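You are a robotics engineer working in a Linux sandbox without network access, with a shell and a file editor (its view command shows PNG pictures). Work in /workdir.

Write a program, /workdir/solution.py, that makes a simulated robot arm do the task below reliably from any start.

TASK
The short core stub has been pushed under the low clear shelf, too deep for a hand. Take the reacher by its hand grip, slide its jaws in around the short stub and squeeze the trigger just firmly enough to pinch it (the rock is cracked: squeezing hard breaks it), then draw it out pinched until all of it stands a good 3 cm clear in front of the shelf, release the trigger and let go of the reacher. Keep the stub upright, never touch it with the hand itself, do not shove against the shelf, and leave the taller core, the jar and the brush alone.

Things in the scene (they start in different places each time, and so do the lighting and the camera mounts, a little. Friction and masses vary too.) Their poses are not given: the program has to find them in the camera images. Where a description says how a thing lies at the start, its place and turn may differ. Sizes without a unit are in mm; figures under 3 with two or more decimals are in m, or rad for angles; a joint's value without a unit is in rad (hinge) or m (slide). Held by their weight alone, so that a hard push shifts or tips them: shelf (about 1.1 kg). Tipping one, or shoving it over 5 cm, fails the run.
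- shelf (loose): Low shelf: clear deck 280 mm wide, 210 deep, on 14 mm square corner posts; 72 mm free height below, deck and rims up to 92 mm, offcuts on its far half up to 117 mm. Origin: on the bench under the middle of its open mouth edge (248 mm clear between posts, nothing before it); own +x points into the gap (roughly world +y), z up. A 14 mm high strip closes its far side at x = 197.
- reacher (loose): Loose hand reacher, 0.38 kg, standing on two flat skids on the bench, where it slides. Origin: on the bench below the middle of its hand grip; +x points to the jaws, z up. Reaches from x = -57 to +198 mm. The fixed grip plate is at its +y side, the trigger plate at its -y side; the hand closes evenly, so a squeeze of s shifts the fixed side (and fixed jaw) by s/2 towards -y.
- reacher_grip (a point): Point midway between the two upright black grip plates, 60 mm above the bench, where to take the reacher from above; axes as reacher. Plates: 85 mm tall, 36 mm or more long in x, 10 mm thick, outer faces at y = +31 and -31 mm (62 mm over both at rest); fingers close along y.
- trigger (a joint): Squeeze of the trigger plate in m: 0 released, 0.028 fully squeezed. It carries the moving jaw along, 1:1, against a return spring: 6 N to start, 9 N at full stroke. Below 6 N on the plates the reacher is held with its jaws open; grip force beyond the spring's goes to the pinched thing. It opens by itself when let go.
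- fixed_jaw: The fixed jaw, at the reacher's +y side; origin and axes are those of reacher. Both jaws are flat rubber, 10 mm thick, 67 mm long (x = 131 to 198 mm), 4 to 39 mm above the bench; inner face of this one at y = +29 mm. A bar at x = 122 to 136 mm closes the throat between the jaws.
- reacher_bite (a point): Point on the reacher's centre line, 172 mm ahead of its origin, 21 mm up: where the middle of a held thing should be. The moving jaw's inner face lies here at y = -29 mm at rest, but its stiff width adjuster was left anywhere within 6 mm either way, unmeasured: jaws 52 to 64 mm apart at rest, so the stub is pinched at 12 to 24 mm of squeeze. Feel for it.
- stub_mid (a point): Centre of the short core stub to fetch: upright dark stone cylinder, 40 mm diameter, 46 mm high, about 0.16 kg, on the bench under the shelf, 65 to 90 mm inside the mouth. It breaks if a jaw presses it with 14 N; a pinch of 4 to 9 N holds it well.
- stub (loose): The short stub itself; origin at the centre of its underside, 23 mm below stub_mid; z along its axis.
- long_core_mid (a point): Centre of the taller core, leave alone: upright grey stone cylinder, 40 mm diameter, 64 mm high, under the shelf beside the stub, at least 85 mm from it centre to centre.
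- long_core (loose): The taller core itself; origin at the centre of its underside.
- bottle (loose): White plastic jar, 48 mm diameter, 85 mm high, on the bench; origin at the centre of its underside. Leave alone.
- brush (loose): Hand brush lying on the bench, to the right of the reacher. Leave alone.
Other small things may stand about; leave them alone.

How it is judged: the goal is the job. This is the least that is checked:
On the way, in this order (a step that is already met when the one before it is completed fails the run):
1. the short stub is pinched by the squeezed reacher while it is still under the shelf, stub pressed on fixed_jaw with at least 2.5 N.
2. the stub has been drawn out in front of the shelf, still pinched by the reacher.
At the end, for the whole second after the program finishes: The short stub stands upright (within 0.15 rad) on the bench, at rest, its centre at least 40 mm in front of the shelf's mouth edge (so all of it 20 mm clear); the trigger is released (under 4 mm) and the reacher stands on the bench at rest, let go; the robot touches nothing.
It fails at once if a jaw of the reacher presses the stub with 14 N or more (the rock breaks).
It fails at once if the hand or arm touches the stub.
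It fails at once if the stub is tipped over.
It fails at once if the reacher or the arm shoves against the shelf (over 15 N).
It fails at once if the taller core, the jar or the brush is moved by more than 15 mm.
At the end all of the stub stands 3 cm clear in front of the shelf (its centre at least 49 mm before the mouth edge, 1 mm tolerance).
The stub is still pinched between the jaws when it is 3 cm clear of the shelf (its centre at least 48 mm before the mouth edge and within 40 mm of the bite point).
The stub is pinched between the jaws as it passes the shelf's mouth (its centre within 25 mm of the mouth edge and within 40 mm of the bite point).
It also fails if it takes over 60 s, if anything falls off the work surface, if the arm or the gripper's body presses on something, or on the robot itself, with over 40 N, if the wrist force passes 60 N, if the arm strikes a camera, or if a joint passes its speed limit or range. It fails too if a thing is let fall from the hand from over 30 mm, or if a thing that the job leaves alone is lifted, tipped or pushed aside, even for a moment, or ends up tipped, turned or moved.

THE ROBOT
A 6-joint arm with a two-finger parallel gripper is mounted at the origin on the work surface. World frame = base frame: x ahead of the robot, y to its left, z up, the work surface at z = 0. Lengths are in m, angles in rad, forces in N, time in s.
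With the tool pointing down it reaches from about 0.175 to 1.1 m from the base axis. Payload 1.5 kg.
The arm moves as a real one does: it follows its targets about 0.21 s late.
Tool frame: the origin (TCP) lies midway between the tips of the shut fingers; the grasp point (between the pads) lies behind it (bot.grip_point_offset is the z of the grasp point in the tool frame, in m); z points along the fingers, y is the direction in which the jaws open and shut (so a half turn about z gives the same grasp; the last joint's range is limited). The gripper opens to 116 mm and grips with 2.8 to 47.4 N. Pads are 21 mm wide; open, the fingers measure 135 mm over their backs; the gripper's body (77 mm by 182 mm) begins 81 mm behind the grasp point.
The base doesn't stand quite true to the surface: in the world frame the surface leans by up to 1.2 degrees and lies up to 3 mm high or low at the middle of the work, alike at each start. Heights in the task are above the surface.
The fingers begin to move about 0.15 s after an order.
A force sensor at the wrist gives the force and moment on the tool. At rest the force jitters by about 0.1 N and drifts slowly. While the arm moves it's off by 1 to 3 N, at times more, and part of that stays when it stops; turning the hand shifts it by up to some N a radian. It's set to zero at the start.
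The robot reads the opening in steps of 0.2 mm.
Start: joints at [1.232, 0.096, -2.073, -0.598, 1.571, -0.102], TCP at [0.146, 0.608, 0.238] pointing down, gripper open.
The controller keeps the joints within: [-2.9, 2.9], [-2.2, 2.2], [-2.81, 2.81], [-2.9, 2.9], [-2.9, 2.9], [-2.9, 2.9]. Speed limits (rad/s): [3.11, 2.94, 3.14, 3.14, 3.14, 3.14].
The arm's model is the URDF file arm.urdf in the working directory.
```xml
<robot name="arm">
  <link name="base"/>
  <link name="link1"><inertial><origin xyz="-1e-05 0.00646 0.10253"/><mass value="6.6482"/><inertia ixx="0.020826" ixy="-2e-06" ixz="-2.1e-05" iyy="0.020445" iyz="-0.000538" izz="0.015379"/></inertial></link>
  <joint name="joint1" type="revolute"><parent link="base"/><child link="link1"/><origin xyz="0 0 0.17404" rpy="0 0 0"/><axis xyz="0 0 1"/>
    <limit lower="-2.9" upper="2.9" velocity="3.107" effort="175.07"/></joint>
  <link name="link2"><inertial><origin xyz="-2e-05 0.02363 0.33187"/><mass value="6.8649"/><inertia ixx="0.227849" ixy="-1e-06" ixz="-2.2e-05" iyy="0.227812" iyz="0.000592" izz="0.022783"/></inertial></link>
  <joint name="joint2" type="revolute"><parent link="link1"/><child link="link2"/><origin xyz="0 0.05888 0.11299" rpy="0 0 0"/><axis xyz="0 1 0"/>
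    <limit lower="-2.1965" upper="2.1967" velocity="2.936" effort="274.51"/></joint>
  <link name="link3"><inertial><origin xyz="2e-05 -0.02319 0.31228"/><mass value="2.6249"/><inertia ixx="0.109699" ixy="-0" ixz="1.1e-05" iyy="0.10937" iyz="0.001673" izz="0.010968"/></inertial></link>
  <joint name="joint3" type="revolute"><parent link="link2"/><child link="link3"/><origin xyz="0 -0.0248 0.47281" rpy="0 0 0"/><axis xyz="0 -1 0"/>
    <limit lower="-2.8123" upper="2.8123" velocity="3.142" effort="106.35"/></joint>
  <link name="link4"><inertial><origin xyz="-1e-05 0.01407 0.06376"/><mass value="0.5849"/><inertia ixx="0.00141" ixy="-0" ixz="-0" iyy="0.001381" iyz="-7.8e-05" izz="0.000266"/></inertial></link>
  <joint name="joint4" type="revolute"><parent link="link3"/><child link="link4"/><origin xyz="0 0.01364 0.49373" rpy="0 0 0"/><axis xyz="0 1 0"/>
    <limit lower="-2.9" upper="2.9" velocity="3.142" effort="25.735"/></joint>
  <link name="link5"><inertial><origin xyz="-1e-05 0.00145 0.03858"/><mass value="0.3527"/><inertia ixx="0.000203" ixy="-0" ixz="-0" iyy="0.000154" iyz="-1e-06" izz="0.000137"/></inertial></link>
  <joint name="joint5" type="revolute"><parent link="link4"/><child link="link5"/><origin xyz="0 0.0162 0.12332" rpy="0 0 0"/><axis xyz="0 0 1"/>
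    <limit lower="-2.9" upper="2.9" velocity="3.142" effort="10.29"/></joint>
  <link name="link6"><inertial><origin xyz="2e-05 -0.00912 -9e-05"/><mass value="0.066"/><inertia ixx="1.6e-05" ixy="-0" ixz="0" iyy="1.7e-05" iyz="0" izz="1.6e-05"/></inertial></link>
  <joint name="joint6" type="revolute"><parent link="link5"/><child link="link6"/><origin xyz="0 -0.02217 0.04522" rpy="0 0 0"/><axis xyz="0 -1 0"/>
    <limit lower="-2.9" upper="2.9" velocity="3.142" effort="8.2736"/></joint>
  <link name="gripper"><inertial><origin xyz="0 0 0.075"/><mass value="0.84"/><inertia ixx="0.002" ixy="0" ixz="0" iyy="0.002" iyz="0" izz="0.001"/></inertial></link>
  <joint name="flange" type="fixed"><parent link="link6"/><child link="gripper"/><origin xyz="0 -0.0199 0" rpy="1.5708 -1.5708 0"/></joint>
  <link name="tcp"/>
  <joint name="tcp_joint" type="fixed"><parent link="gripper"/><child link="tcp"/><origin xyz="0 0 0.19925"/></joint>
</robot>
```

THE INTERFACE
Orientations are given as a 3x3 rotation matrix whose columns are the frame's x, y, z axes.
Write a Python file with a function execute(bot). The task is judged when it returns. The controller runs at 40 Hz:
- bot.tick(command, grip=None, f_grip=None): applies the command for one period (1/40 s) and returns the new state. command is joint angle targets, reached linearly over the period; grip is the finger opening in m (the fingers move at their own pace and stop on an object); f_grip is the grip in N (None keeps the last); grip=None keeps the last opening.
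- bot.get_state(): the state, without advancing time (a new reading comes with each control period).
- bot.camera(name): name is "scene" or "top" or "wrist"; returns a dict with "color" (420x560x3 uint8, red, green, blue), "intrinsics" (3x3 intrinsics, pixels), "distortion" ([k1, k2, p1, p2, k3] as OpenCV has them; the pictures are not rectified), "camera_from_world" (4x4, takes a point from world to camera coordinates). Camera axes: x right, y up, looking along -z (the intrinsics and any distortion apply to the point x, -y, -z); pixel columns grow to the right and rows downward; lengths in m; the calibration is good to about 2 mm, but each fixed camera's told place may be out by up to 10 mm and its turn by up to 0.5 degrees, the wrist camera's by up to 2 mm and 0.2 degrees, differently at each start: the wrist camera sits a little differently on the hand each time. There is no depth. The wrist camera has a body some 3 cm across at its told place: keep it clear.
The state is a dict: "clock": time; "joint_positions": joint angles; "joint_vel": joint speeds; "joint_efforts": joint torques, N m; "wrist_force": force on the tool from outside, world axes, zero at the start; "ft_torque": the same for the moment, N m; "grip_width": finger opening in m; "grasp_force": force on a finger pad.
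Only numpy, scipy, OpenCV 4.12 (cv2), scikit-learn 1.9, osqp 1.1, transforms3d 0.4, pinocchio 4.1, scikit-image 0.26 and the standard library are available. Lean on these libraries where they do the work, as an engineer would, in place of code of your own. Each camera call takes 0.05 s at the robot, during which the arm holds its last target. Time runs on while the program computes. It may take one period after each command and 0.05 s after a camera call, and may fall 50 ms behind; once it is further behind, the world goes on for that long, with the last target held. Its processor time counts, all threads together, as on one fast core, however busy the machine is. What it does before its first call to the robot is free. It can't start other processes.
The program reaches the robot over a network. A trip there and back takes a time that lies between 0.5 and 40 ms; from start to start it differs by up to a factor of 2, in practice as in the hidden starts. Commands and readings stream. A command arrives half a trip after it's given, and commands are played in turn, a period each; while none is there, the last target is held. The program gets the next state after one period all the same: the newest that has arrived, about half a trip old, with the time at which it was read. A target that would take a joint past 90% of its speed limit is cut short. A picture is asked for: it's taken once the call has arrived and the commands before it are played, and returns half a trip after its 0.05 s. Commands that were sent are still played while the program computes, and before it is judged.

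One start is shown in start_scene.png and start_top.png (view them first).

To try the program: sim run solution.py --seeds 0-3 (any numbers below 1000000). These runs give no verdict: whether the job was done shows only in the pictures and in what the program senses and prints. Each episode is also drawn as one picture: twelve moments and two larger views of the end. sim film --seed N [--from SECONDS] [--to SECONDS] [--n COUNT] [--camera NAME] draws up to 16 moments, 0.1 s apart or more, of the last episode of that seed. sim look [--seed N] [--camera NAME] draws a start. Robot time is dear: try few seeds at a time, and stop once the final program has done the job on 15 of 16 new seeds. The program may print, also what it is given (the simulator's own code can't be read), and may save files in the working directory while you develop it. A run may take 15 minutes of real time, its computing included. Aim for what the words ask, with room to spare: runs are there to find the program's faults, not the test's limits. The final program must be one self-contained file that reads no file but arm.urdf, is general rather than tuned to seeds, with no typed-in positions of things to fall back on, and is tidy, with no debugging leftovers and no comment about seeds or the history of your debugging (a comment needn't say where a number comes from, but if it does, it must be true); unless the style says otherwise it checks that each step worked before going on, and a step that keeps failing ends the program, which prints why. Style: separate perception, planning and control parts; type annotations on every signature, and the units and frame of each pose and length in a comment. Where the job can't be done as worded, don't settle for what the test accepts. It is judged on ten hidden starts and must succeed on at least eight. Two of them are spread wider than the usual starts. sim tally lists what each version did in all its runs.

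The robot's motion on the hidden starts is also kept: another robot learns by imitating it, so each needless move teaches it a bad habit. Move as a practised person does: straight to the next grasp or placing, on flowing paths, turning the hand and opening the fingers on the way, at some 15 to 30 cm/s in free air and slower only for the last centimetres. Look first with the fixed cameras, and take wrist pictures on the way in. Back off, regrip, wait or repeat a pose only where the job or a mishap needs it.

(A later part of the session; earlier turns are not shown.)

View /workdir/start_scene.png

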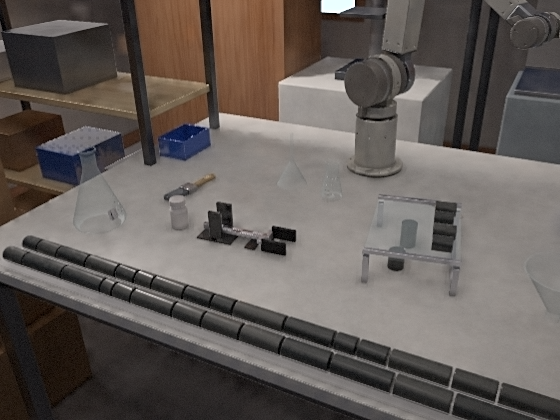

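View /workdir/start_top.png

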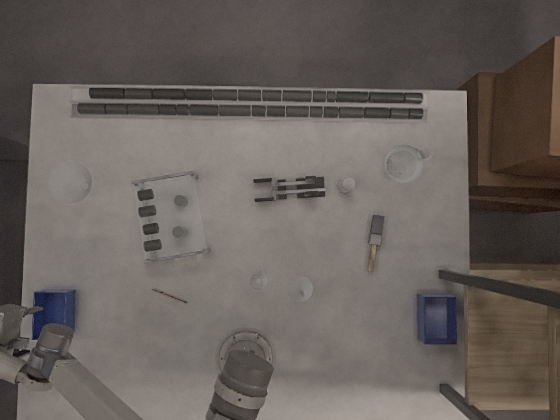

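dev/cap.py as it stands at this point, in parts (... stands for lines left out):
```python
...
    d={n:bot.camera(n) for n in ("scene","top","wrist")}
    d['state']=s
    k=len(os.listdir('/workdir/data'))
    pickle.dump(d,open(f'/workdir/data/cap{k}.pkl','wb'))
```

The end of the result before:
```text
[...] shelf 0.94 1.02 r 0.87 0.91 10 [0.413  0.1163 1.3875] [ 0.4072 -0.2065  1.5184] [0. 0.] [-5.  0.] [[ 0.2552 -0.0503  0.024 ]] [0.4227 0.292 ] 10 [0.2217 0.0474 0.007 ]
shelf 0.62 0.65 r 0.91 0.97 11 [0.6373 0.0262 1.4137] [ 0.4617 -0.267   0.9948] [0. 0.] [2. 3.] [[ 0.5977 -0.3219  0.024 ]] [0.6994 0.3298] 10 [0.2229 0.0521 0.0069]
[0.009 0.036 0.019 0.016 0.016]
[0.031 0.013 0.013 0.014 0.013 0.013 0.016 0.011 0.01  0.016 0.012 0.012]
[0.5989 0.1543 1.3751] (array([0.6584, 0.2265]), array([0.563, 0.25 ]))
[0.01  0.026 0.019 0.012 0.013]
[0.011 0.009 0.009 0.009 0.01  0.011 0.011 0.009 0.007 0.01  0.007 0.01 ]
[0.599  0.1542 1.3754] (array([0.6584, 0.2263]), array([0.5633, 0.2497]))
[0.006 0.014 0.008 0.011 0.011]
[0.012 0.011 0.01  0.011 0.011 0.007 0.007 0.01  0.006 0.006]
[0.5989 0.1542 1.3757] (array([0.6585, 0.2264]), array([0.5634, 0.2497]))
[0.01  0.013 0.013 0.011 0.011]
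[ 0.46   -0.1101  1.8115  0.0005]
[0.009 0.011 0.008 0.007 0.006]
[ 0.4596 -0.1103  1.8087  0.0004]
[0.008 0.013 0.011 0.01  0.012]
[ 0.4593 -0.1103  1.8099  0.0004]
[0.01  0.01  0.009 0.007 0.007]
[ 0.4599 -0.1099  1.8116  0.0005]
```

View /workdir/pics/a.png

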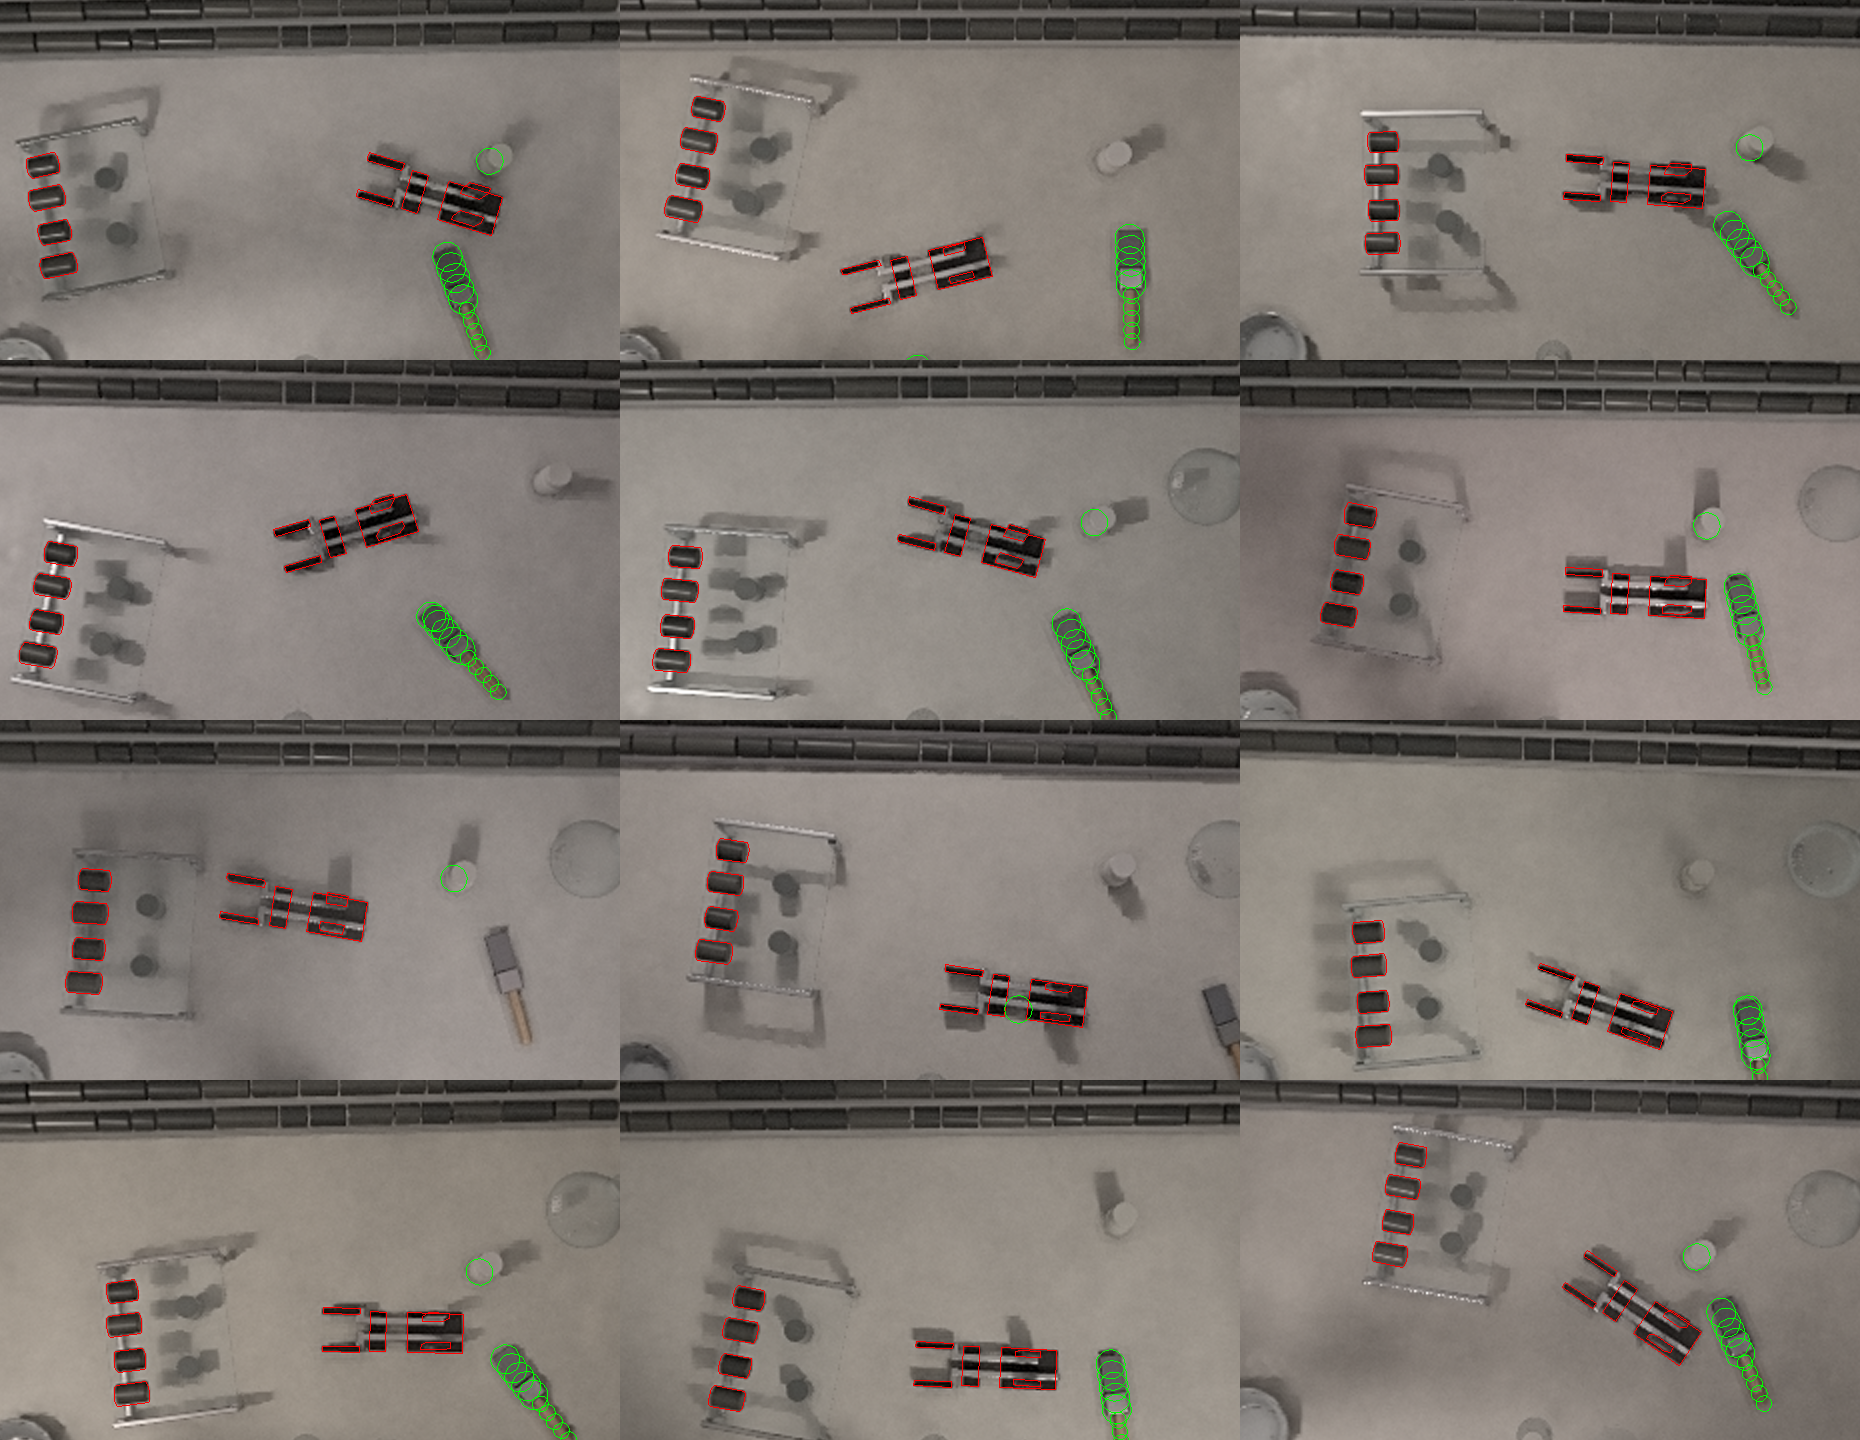

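```bash
cd /workdir; python3 - <<'E'
s=open('dev/p2.py').read()
s=s.replace("    print(name,round(score,2),round(s0,2),end=' ')\n","").replace("pose, s0 =","pose, _ =")
import re
s=re.sub(r"    find_jar.dbg.*\n","",s)
s=s.replace("""    at = np.unravel_index(np.argmax(score), score.shape)
    found = score[at] / len(views) > 0.25
""","""    score[footprint_distance(place(invert(reacher), spots)) < JAR_RADIUS] = 0
    at = np.unravel_index(np.argmax(score), score.shape)
    found = score[at] / len(views) > 0.36
""")
s=s.replace("np.median(warmth) + 0.2)","np.median(warmth) + 0.14)").replace("(low[0] - 0.1, high[0], low[1], high[1])","(low[0] - 0.1, high[0], low[1] - 0.1, high[1])")
s=s.replace("clear_view_of_stub","find_fetched_stub")
s=s.replace('''# The shelf is clear''','''def footprint_distance(points: Array) -> Array:
    """Distance (m, negative inside) of points (..., 2+; m, reacher frame) from the held reacher's outline."""
    outside = np.abs(points[..., :2] - [0.0705, 0.0]) - [0.1275, 0.042]
    return np.linalg.norm(np.maximum(outside, 0), axis=-1) + np.minimum(outside.max(-1), 0)


# The shelf is clear''')
s+='''
@dataclass
class Layout:
    """Where things stand."""
    shelf: Array  # planar pose
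    reacher: Array  # planar pose
    adjuster: float = 0.0  # m, the moving jaw's offset towards the reacher's +y
    stub: Array = field(default_factory=lambda: np.full(2, np.nan))  # x, y; m
    tall_core: Array = field(default_factory=lambda: np.full(2, np.nan))  # x, y; m
    clutter: Array = field(default_factory=lambda: np.zeros((0, 3)))  # discs: x, y, radius; m


def survey(layout: Layout, shelf_views: Sequence[View], top: View, scene: View,
           first_reacher: Array) -> Generator[None, None, None]:
    """Fill in the layout's shelf, cores and clutter.

    first_reacher is the reacher's planar pose at the time of the top and scene pictures.
    """
    layout.shelf = yield from find_closely(shelf_views, shelf_model, layout.shelf, "shelf")
    layout.stub, layout.tall_core = yield from find_cores(shelf_views, layout.shelf)
    for view in (top, scene):
        yield from register(view, first_reacher)
    jar = yield from find_jar((top, scene), first_reacher)
    layout.clutter = np.vstack([jar, find_brush(top)])


# ======================================================================================
# Planning
# ======================================================================================

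PERIOD = 0.025  # s
LAG_TICKS = 8  # periods by which the arm trails its targets
ACCELERATION = 0.6  # m/s^2
YAW_LEVER = 0.17  # m: a turn counts as the way a point this far from the axis travels
AIR_SPEED = 0.28  # m/s
SLIDE_SPEED = 0.17  # m/s, reacher on the open bench
ENTRY_SPEED = 0.07  # m/s, the last centimetres to the grip and to the stub
DRAW_SPEED = 0.12  # m/s, with the stub
ENTRY_LENGTH = 0.085  # m of straight run before the bite point reaches the stub
DRAWN_X = -0.066  # m, shelf frame: where the stub's centre is to end
WANTED_CLEARANCE = 0.022  # m between the sliding reacher and other things


def hand_pose(frame: Array, x: float, y: float, z: float) -> Array:
    """Hand pose at x, y (m) of the frame with the given planar pose, heading as it does, z (m) up."""
    return np.array([*place(frame, np.array([x, y])), z, frame[2]])


def planar(hand: Array) -> Array:
    """The planar pose of a hand pose."""
    return hand[..., [0, 1, 3]]


def curve(controls: Sequence[Array], degree: int, count: int) -> Array:
    """Count samples of the B-spline that runs from the first control point to the last."""
    knots = np.r_[np.zeros(degree), np.linspace(0, 1, len(controls) - degree + 1), np.ones(degree)]
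    return BSpline(knots, np.array(controls), degree)(np.linspace(0, 1, count))


def timed(poses: Array, speed: float, end_speed: float, end_length: float = 0.0) -> Array:
    """A smooth trajectory, one hand pose a period, along the hand poses (n, 4), from rest to rest.

    It keeps under speed (m/s), and under end_speed (m/s) for the last end_length (m).
    """
    way = np.r_[0, np.cumsum(np.linalg.norm(np.diff(poses, axis=0) * [1, 1, 1, YAW_LEVER], axis=1) + 1e-9)]
    stations = np.linspace(0, way[-1], 600)
    left = way[-1] - stations
    slowing = np.sqrt(end_speed ** 2 + 0.5 * ACCELERATION * np.maximum(left - end_length, 0))
    pace = np.minimum(np.minimum(speed, slowing), np.sqrt(2 * ACCELERATION * np.minimum(stations, left)))
    times = np.r_[0, np.cumsum(2 * np.diff(stations) / (pace[1:] + pace[:-1]))]
    reached = np.interp(np.arange(-4 * PERIOD, times[-1] + 5 * PERIOD, PERIOD), times, stations)
    path = np.column_stack([np.interp(reached, way, column) for column in poses.T])
    return gaussian_filter1d(path, 2.0, axis=0, mode="nearest", truncate=2.0)


def plan_approach(start: Array, layout: Layout, grip_z: float) -> Array:
    """One sweep from the start hand pose over the shelf and down onto the reacher's grip (TCP at grip_z, m)."""
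    controls = [start, hand_pose(layout.shelf, 0.15, 0.06, 0.19), hand_pose(layout.shelf, -0.02, 0.02, 0.18),
                hand_pose(layout.reacher, 0.05, 0.0, 0.16), hand_pose(layout.reacher, 0.0, 0.0, 0.10),
                hand_pose(layout.reacher, 0.0, 0.0, grip_z)]
    return timed(curve(controls, 2, 300), AIR_SPEED, ENTRY_SPEED, 0.03)


def last_index(beyond: Array) -> int:
    """Index of the target that is being sent when the arm itself passes the last pose flagged True."""
    return int(np.flatnonzero(np.r_[True, beyond[1:]])[-1]) + LAG_TICKS


def picture_ticks(path: Array, layout: Layout) -> tuple[list[int], list[int]]:
    """Where on the approach to take wrist pictures of the shelf, and where of the reacher."""
    depth = place(invert(layout.shelf), path[:, :2])[:, 0]
    distance = np.linalg.norm(path[:, :2] - layout.reacher[:2], axis=1)
    return ([last_index(depth > x) for x in (0.085, 0.025, -0.035)],
            [last_index(distance > d) for d in (0.16, 0.08)])


def clearances(poses: Array, discs: Array) -> Array:
    """Gaps (poses, discs; m) between the reacher at planar poses (n, 3) and discs (k, 3: x, y, radius)."""
    offset = (discs[:, 0] + 1j * discs[:, 1]) - (poses[:, :1] + 1j * poses[:, 1:2])
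    offset = offset * np.exp(-1j * poses[:, 2:])
    return footprint_distance(np.stack([offset.real, offset.imag], -1)) - discs[:, 2]


def plan_slide(layout: Layout) -> Generator[None, None, tuple[Array, float]]:
    """The reacher's planar poses (n, 3) up to the bite, and the length (m) to draw it back from there.

    Of a family of curves that end in a straight run onto the stub, takes the shortest that keeps clear.
    """
    start = layout.reacher
    fixtures = np.vstack([np.column_stack([place(layout.shelf, SHELF_POSTS), [0.010, 0.010]]),
                          [*layout.tall_core, CORE_RADIUS]])
    discs = np.vstack([[*layout.stub, CORE_RADIUS], fixtures, layout.clutter])
    wanted = np.minimum(WANTED_CLEARANCE, clearances(start[None], discs)[0])
    depth = place(invert(layout.shelf), layout.stub)[0]
    best_cost, best = np.inf, None
    for slant in np.radians([-12, -6, 0, 6, 12]):
        bite = compose(np.append(layout.stub, layout.shelf[2] + slant), np.array([-BITE_X, -layout.adjuster / 2, 0]))
        draw = (depth - DRAWN_X) / np.cos(slant)
        back = np.array([-np.cos(bite[2]), -np.sin(bite[2]), 0.0])
        ahead = np.array([np.cos(start[2]), np.sin(start[2]), 0.0])
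        entry = bite + ENTRY_LENGTH * back
        straight_gaps = clearances(np.linspace(bite, bite + max(draw, ENTRY_LENGTH) * back, 8), discs).min(0)
        straight_gaps[0] = np.inf  # the stub belongs between the jaws
        for lead, tail in product((-0.04, 0.0, 0.04, 0.08, 0.14), (0.025, 0.05, 0.09)):
            bend = curve([start, start + lead * ahead, entry + tail * back, entry], 3, 40)
            gaps = np.minimum(clearances(bend, discs).min(0), straight_gaps)
            length = np.linalg.norm(np.diff(bend, axis=0) * [1, 1, YAW_LEVER], axis=1).sum()
            cost = length + 0.3 * abs(slant) - 0.3 * tail + 15 * np.maximum(wanted - gaps, 0).max()
            if cost < best_cost:
                best_cost, best = cost, (np.vstack([bend, bite]), draw, gaps)
        yield
    poses, draw, gaps = best
    if gaps[:1 + len(fixtures)].min() < 0.002:
        raise StepFailed("there is no way to the stub that keeps clear of the shelf's posts and the cores")
    return poses, draw


def carrying(reacher_poses: Array, in_hand: Array, z: float) -> Array:
    """Hand poses at height z (m) that give the reacher its planar poses; in_hand is its pose in the hand."""
    hands = np.array([compose(pose, invert(in_hand)) for pose in reacher_poses])
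    return np.insert(hands, 2, z, axis=1)


# ======================================================================================
# Control
# ======================================================================================

OPENING = 0.078  # m: clears the plates, yet passes things that stand beside the reacher
SHUT = 0.028  # m: narrower than the fully squeezed grip, so that the grip force decides
HOLD_FORCE = 5.0  # N: under the trigger spring's preload
SPRING_PRELOAD = 6.0  # N
SPRING_RATE = 3.0 / 0.028  # N/m
PINCH_FORCE = 6.5  # N on the stub
BUMP_FORCE = 9.0  # N of change at the wrist that means the hand or the reacher has met something
ATTEMPTS = 3
LATEST_ATTEMPT = 36.0  # s: no new attempt starts later


class Arm:
    """Streams hand poses and finger orders to the robot, one period at a time."""

    def __init__(self, bot: Any) -> None:
        self.model = pin.buildModelFromUrdf(str(Path("arm.urdf").resolve()))
        self.data = self.model.createData()
        self.tcp = self.model.getFrameId("tcp")
        self.bot = bot
        self.state: dict[str, Any] = bot.get_state()
        self.joints = np.array(self.state["joint_positions"], float)  # the last targets, rad
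        self.opening: float = OPENING  # m, ordered
        self.force: float = HOLD_FORCE  # N, ordered
        self.path = hand_of(self.tool(self.joints))[None]  # hand poses, one a period
        self.index = 0  # of the last one sent
        self.calm_force: Array | None = None  # N, world axes: wrist force against which bumps are judged
        # The camera's pose on the hand, read while the arm still stands.
        self.camera_from_tool = bot.camera("wrist")["camera_from_world"] @ WORLD_FROM_BENCH @ self.tool(self.joints)

    def tool(self, joints: Array) -> Array:
        """4x4 pose (m) of the TCP at the joint angles."""
        pin.framesForwardKinematics(self.model, self.data, joints)
        return np.linalg.solve(WORLD_FROM_BENCH, self.data.oMf[self.tcp].homogeneous)

    def solve(self, hand: Array) -> Array:
        """Joint angles (rad) for a hand pose, next to the last targets."""
        c, s = np.cos(hand[3]), np.sin(hand[3])
        goal = WORLD_FROM_BENCH @ np.array([[c, s, 0, hand[0]], [s, -c, 0, hand[1]], [0, 0, -1, hand[2]], [0, 0, 0, 1]])
        joints = self.joints.copy()
        for _ in range(12):
            pin.framesForwardKinematics(self.model, self.data, joints)
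            now = self.data.oMf[self.tcp]
            error = np.r_[goal[:3, 3] - now.translation, pin.log3(goal[:3, :3] @ now.rotation.T)]
            if np.abs(error).max() < 1e-6:
                if np.all(np.abs(joints) < self.model.upperPositionLimit - 0.02):
                    return joints
                break
            jacobian = pin.computeFrameJacobian(self.model, self.data, joints, self.tcp, pin.LOCAL_WORLD_ALIGNED)
            joints += np.linalg.solve(jacobian, error)
        raise StepFailed(f"the arm cannot reach {np.round(hand, 3)}")

    @property
    def target(self) -> Array:
        """The hand pose last sent."""
        return self.path[self.index]

    @property
    def hand(self) -> Array:
        """The measured hand pose."""
        return hand_of(self.tool(np.asarray(self.state["joint_positions"], float)))

    @property
    def squeeze(self) -> float:
        """How far (m) the fingers have pressed the trigger in."""
        return PLATES_WIDTH - self.state["grip_width"]

    def tick(self) -> None:
        """Send the path's next pose, or hold its last; raises on a bump."""
        self.index = min(self.index + 1, len(self.path) - 1)
        self.joints = self.solve(self.target)
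        self.state = self.bot.tick(self.joints, grip=self.opening, f_grip=self.force)
        if self.calm_force is not None and np.linalg.norm(self.state["wrist_force"] - self.calm_force) > BUMP_FORCE:
            raise StepFailed(f"met something with the hand at {np.round(self.hand, 3)}")

    def watch_for_bumps(self, on: bool = True) -> None:
        """Judge the wrist force against its present value from now on, or stop judging it."""
        self.calm_force = np.array(self.state["wrist_force"], float) if on else None

    def start(self, path: Array) -> None:
        """Take up a new trajectory of hand poses (n, 4)."""
        self.path, self.index = path, 0

    def run_to(self, index: int) -> None:
        """Follow the trajectory up to the given index."""
        while self.index < min(index, len(self.path) - 1):
            self.tick()

    def run_out(self) -> None:
        """Follow the trajectory to its end."""
        self.run_to(len(self.path))

    def wait(self, ticks: int) -> None:
        """Let some periods pass."""
        for _ in range(ticks):
            self.tick()

    def meanwhile(self, job: Generator[None, None, Any]) -> Any:
        """Run a sliced computation, one slice a period, while the arm moves on; returns its result."""
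        while True:
            self.tick()
            try:
                next(job)
            except StopIteration as done:
                return done.value

    def bend_to(self, goal: Array, ticks: int) -> None:
        """Ease the rest of the trajectory over, within some periods, so that it ends at another hand pose."""
        rest = self.path[self.index:]
        rest = np.vstack([rest, np.repeat(rest[-1:], max(ticks + 1 - len(rest), 0), axis=0)])
        share = 0.5 - 0.5 * np.cos(np.pi * np.minimum(np.arange(len(rest)) / ticks, 1))
        self.path = np.vstack([self.path[:self.index], rest + share[:, None] * (goal - rest[-1])])

    def picture(self, index: int) -> tuple[View, Array]:
        """A wrist picture taken at an index of the trajectory, and the hand pose it was taken from."""
        self.run_to(index)
        shot = self.bot.camera("wrist")
        tool = np.linalg.solve(shot["camera_from_world"] @ WORLD_FROM_BENCH, self.camera_from_tool)
        view = View(shot)
        view.hide_hand(tool, self.state["grip_width"])
        return view, hand_of(tool)

    def wait_for_fingers(self) -> None:
        """Wait until the fingers have had time to start and have come to rest."""
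        widths = []
        while len(widths) < 60 and (len(widths) < 11 or np.ptp(widths[-4:]) > 0.0003):
            self.tick()
            widths.append(self.state["grip_width"])


def hand_of(tool: Array) -> Array:
    """The hand pose of a 4x4 TCP pose."""
    return np.append(tool[:3, 3], np.arctan2(tool[1, 0], tool[0, 0]))


class Fetch:
    """The job's steps, each of which checks its own outcome and raises StepFailed otherwise."""

    def __init__(self, bot: Any) -> None:
        self.arm = Arm(bot)
        self.grip_z: float = GRIP_HEIGHT + bot.grip_point_offset  # m, TCP height when holding the reacher
        self.top, self.scene = View(bot.camera("top")), View(bot.camera("scene"))
        self.layout = Layout(find_roughly(self.top, shelf_model, "shelf"),
                             find_roughly(self.top, reacher_model, "reacher"))
        self.first_reacher: Array | None = None  # its planar pose before it was touched
        self.in_hand: Array | None = None  # the reacher's planar pose in the hand, while it is held

    def approach(self) -> None:
        """Fly over the shelf and down to the grip, measuring everything on the way."""
        arm, layout = self.arm, self.layout
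        arm.start(plan_approach(arm.target, layout, self.grip_z))
        shelf_ticks, reacher_ticks = picture_ticks(arm.path, layout)
        shelf_views = [arm.picture(index)[0] for index in shelf_ticks]
        arm.watch_for_bumps()
        reacher_views: list[View] = []
        values = np.append(layout.reacher, layout.adjuster)
        for index in reacher_ticks:
            reacher_views.insert(0, arm.picture(index)[0])
            values = arm.meanwhile(find_closely(reacher_views, reacher_model, values, "reacher"))
            layout.reacher, layout.adjuster = values[:3], float(np.clip(values[3], -0.006, 0.006))
            arm.bend_to(hand_pose(layout.reacher, 0.0, 0.0, self.grip_z), 14)
        if self.first_reacher is None:
            self.first_reacher = layout.reacher
        arm.meanwhile(survey(layout, shelf_views, self.top, self.scene, self.first_reacher))

    def grasp(self) -> None:
        """Take the grip lightly, so that the jaws stay open."""
        arm = self.arm
        arm.run_out()
        arm.opening, arm.force = SHUT, HOLD_FORCE
        arm.wait_for_fingers()
        self.in_hand = np.zeros(3)
        if abs(arm.squeeze) > 0.003:
            raise StepFailed(f"the fingers closed to {arm.state['grip_width'] * 1000:.1f} mm, not on the plates")

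    def slide_in(self, poses: Array) -> None:
        """Slide the reacher along its planar poses, checking on the way how it sits in the hand."""
        arm = self.arm
        arm.watch_for_bumps()
        hands = carrying(poses, self.in_hand, self.grip_z)
        arm.start(timed(np.vstack([arm.target, hands[1:]]), SLIDE_SPEED, ENTRY_SPEED, 0.05))
        to_go = np.linalg.norm(arm.path[:, :2] - arm.path[-1, :2], axis=1)
        view, hand = arm.picture(last_index(to_go > ENTRY_LENGTH + 0.025))
        shape = reacher_shape(self.layout.adjuster)

        def held_model(values: Array) -> tuple[Shape, Array]:
            return shape, compose(planar(hand), values)

        fit = arm.meanwhile(fit_outline([view], held_model, self.in_hand, (7, 3, 2)))
        if fit.support < 0.4 or abs(fit.values[2]) > 0.1:
            raise StepFailed(f"the reacher does not sit in the hand as it should (outline {fit.support:.0%})")
        self.in_hand = fit.values
        arm.bend_to(carrying(poses[-1:], self.in_hand, self.grip_z)[0], 12)
        arm.run_out()

    def pinch(self) -> float:
        """Raise the grip force until it exceeds the spring's by the pinch; returns the squeeze (m)."""
        arm = self.arm
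        arm.force = SPRING_PRELOAD
        while arm.force < (wanted := SPRING_PRELOAD + SPRING_RATE * max(arm.squeeze, 0.0) + PINCH_FORCE):
            # Slowly while the jaws may still be closing, then faster.
            arm.force = min(arm.force + (0.12 if arm.force < 9.5 else 0.4), wanted)
            arm.tick()
        arm.wait_for_fingers()
        expected = 2 * (JAW_FACE_Y - CORE_RADIUS) - self.layout.adjuster
        if abs(arm.squeeze - expected) > 0.005 or arm.squeeze > 0.027:
            raise StepFailed(f"the trigger stopped at {arm.squeeze * 1000:.1f} mm, not on the stub "
                             f"at {expected * 1000:.1f} mm")
        return arm.squeeze

    def back_out(self, length: float) -> None:
        """Draw the reacher straight back by length (m)."""
        arm = self.arm
        goal = hand_pose(planar(arm.target), -length, 0.0, self.grip_z)
        arm.start(timed(np.array([arm.target, goal]), DRAW_SPEED, DRAW_SPEED))
        arm.run_out()
        arm.wait(LAG_TICKS - 3)

    def draw(self, length: float, squeeze: float) -> None:
        """Draw the stub out by length (m); the trigger stays at its squeeze (m) as long as the stub is held."""
        self.back_out(length)
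        if self.arm.squeeze > squeeze + 0.002:
            raise StepFailed("the stub slipped out of the jaws")

    def let_go(self) -> None:
        """Ease the trigger off, open the fingers and rise until the wrist camera looks down on the jaws."""
        arm = self.arm
        if self.in_hand is not None:
            self.layout.reacher = compose(planar(arm.target), self.in_hand)
            self.in_hand = None
        arm.opening = OPENING
        arm.wait_for_fingers()
        if arm.state["grip_width"] < OPENING - 0.005:
            raise StepFailed("the fingers do not open")
        here = planar(arm.target)
        height = max(arm.target[2], 0.16)
        controls = [arm.target, hand_pose(here, 0.0, 0.0, height - 0.02), hand_pose(here, 0.05, 0.0, height)]
        arm.start(timed(curve(controls, 2, 60), AIR_SPEED, AIR_SPEED))
        arm.run_out()

    def check_result(self) -> float:
        """How far (m) all of the stub is seen to stand in front of the shelf."""
        self.arm.wait(3)
        view, _ = self.arm.picture(0)
        stub = find_fetched_stub(view, place(self.layout.reacher, np.array([BITE_X, 0.0])))
        clear = -place(invert(self.layout.shelf), stub)[0] - CORE_RADIUS
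        if clear < 0.033:
            raise StepFailed(f"the stub stands only {clear * 1000:.0f} mm clear of the shelf")
        return clear

    def attempt(self) -> float:
        """Do the job once; returns the stub's clearance (m) from the shelf."""
        self.approach()
        poses, draw = self.arm.meanwhile(plan_slide(self.layout))
        self.grasp()
        self.slide_in(poses)
        self.draw(draw, self.pinch())
        self.let_go()
        return self.check_result()

    def recover(self) -> None:
        """After a failed step: stop, take the open jaws out from under the shelf, let go and rise."""
        arm = self.arm
        arm.watch_for_bumps(False)
        arm.start(timed(np.array([arm.target, arm.hand]), AIR_SPEED, AIR_SPEED))
        arm.run_out()
        if self.in_hand is not None:
            arm.opening, arm.force = PLATES_WIDTH - 0.001, SPRING_PRELOAD + 2.0
            arm.wait_for_fingers()
            tip = place(planar(arm.target), np.array([JAW_TIP_X, 0.0]))
            inside = place(invert(self.layout.shelf), tip)[0]
            if inside > -0.02:
                self.back_out(inside + 0.03)
        self.let_go()


def execute(bot: Any) -> None:
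    """Fetch the stub; a failed step leads to a fresh look and another attempt."""
    try:
        job = Fetch(bot)
        for attempt in range(1, ATTEMPTS + 1):
            try:
                print(f"Done: the stub stands {job.attempt() * 1000:.0f} mm clear of the shelf.")
                return
            except StepFailed as failure:
                print(f"Attempt {attempt} failed: {failure}.")
                job.recover()
            if job.arm.state["clock"] > LATEST_ATTEMPT:
                break
        print("Giving up: out of attempts or time.")
    except StepFailed as failure:
        print(f"Giving up: {failure}.")
'''
open('solution.py','w').write(s)
E
cat > dev/mk.py <<'E'
s=open('/workdir/solution.py').read()
s+='''

import pickle,time as _t,os
_exec=execute
class Spy:
    def __init__(s,b): s.b=b;s.log=[];s.pics=[];s.grip_point_offset=b.grip_point_offset;s.ev=[]
    def get_state(s): return s.b.get_state()
    def tick(s,q,grip=None,f_grip=None):
        st=s.b.tick(q,grip=grip,f_grip=f_grip);s.log.append((np.array(q),grip,f_grip,st));return st
    def camera(s,n):
        c=s.b.camera(n);s.pics.append((n,len(s.log),c));return c
def execute(bot):
    np.set_printoptions(precision=4,suppress=True,linewidth=160)
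    spy=Spy(bot);G=globals();jobs=[]
    def wrap(n):
        f=getattr(Fetch,n)
        def g(self,*a):
            jobs[:]=[self];spy.ev.append((n,len(spy.log)));r=f(self,*a);return r
        setattr(Fetch,n,g)
    for n in 'approach grasp slide_in pinch draw let_go check_result recover'.split(): wrap(n)
    fo=fit_outline;fits=[]
    def fo2(*a,**k):
        r=yield from fo(*a,**k);fits.append(r);return r
    G['fit_outline']=fo2
    try: _exec(spy)
    finally:
        L=jobs[0].layout
        print(' '.join(f"{n}@{spy.log[min(i,len(spy.log)-1)][3]['clock']:.1f}" for n,i in spy.ev))
        print('support',[round(f.support,2) for f in fits],'heights',[round(f.values[2]*1e3,1) for f in fits[3:5]],'inhand',fits[-1].values*1e3)
        ev=dict(spy.ev)
        if 'draw' in ev:
            st=spy.log[ev['draw']][3];print('squeeze %.1f exp %.1f end %.1f grasp_force %.1f'%(62-st['grip_width']*1e3,18-L.adjuster*1e3,62-spy.log[ev['let_go']][3]['grip_width']*1e3,st['grasp_force']),'stub',place(invert(L.shelf),L.stub),'tall',place(invert(L.shelf),L.tall_core),'clutter',len(L.clutter))
        name='r_%d_%d'%(L.shelf[0]*1e3,L.shelf[1]*1e3);print(name)
        pickle.dump(dict(log=spy.log,pics=spy.pics,ev=spy.ev,layout=vars(L),first=jobs[0].first_reacher),open('/workdir/data/'+name+'.pkl','wb'))
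'''
open('/workdir/dev/spy.py','w').write(s)
E
cat > dev/t2.py <<'E'
import sys,pickle,time;sys.path.insert(0,'.')
from solution import *
np.set_printoptions(precision=3,suppress=True,linewidth=160)
ims=[]
class B:
    grip_point_offset=-.0115
    def get_state(s):return d['state']
    def camera(s,n):return d[n]
for k in range(12):
    d=pickle.load(open(f'data/cap{k}.pkl','rb'));j=Fetch(B());L=j.layout;top=j.top
    finish(register(j.scene,L.reacher));L.clutter=np.vstack([finish(find_jar([top,j.scene],L.reacher)),find_brush(top)])
    sg=1 if k%2 else -1
    L.stub=place(L.shelf,np.array([.08,.05*sg]));L.tall_core=place(L.shelf,np.array([.08,-.04*sg]))
    p=plan_approach(j.arm.target,L,j.grip_z);t=time.time();poses,dr=finish(plan_slide(L));t=time.time()-t
    Q=[]
    for h in p: j.arm.joints=j.arm.solve(h);Q.append(j.arm.joints)
    print(k,len(p),picture_ticks(p,L),len(L.clutter),round(t,3),np.abs(np.diff(Q,axis=0)).max()*40,np.abs(Q).max(0),clearances(poses,L.clutter).min())
    im=cv2.resize(top.color[...,::-1],None,fx=2,fy=2,interpolation=cv2.INTER_CUBIC)
    pl=lambda P,c,cl=False:cv2.polylines(im,[(top.project(P)*2).astype('i4')],cl,c)
    pl(p[:,:3]*[1,1,0],(255,0,0))
    for q in list(poses[::8])+[poses[-1]]: pl(place(q,np.array([[198,42,0],[-57,42,0],[-57,-42,0],[198,-42,0]])/1e3),(0,0,255))
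    pl(poses*[1,1,0],(0,255,255))
    for x in L.clutter: pl(circle(x[2],0)+[x[0],x[1],0],(0,255,0),True)
    ims.append(im[200:600,200:820])
cv2.imwrite('pics/a.png',np.vstack([np.hstack(ims[i*3:i*3+3]) for i in range(4)]))
E
OMP_NUM_THREADS=1 python3 dev/t2.py
```

View /workdir/pics/a.png

```text
0 225 ([91, 99, 108], [159, 173]) 11 0.028 0.7407570884820025 [1.23  0.465 2.266 1.014 1.587 1.888] 0.0234144326246302
1 203 ([101, 110, 119], [134, 149]) 11 0.037 0.8850711528542288 [1.23  0.244 2.5   1.166 1.587 2.175] 0.0940000000000003
2 209 ([105, 114, 122], [143, 157]) 11 0.039 0.6938924260654344 [1.23  0.465 2.363 1.013 1.587 2.039] 0.024411100532436846
3 204 ([82, 91, 101], [137, 152]) 10 0.037 0.8008132942826407 [1.23  0.521 2.405 0.966 1.587 2.265] 0.07520327606829909
4 201 ([84, 93, 102], [133, 148]) 11 0.033 0.6187189666611159 [1.23  0.43  2.43  1.039 1.587 1.726] 0.06398295289429642
5 209 ([96, 105, 114], [142, 157]) 11 0.042 0.6279292846729412 [1.23  0.378 2.381 1.08  1.587 2.107] 0.031761565366215605
6 190 ([96, 105, 114], [122, 136]) 11 0.034 0.6303250612718925 [1.23  0.4   2.328 1.06  1.587 1.708] 0.13186211855354718
7 214 ([98, 107, 116], [147, 161]) 20 0.035 0.5806719121825177 [1.23  0.285 2.446 1.145 1.587 2.135] 0.23206282651563118
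8 198 ([100, 108, 117], [130, 145]) 10 0.048 0.8122188401002006 [1.23  0.292 2.542 1.182 1.587 1.925] 0.1021098009005594
9 205 ([98, 107, 116], [138, 153]) 11 0.043 0.7690962137200064 [1.23  0.356 2.449 1.096 1.587 2.142] 0.049285332050261976
10 192 ([88, 97, 106], [125, 139]) 11 0.032 0.8173485941408565 [1.23  0.345 2.602 1.182 1.587 2.136] 0.06708726996297384
11 223 ([117, 126, 135], [155, 170]) 11 0.041 0.5573855615910306 [1.23  0.327 2.372 1.117 1.587 1.646] 0.022197941750759825
```

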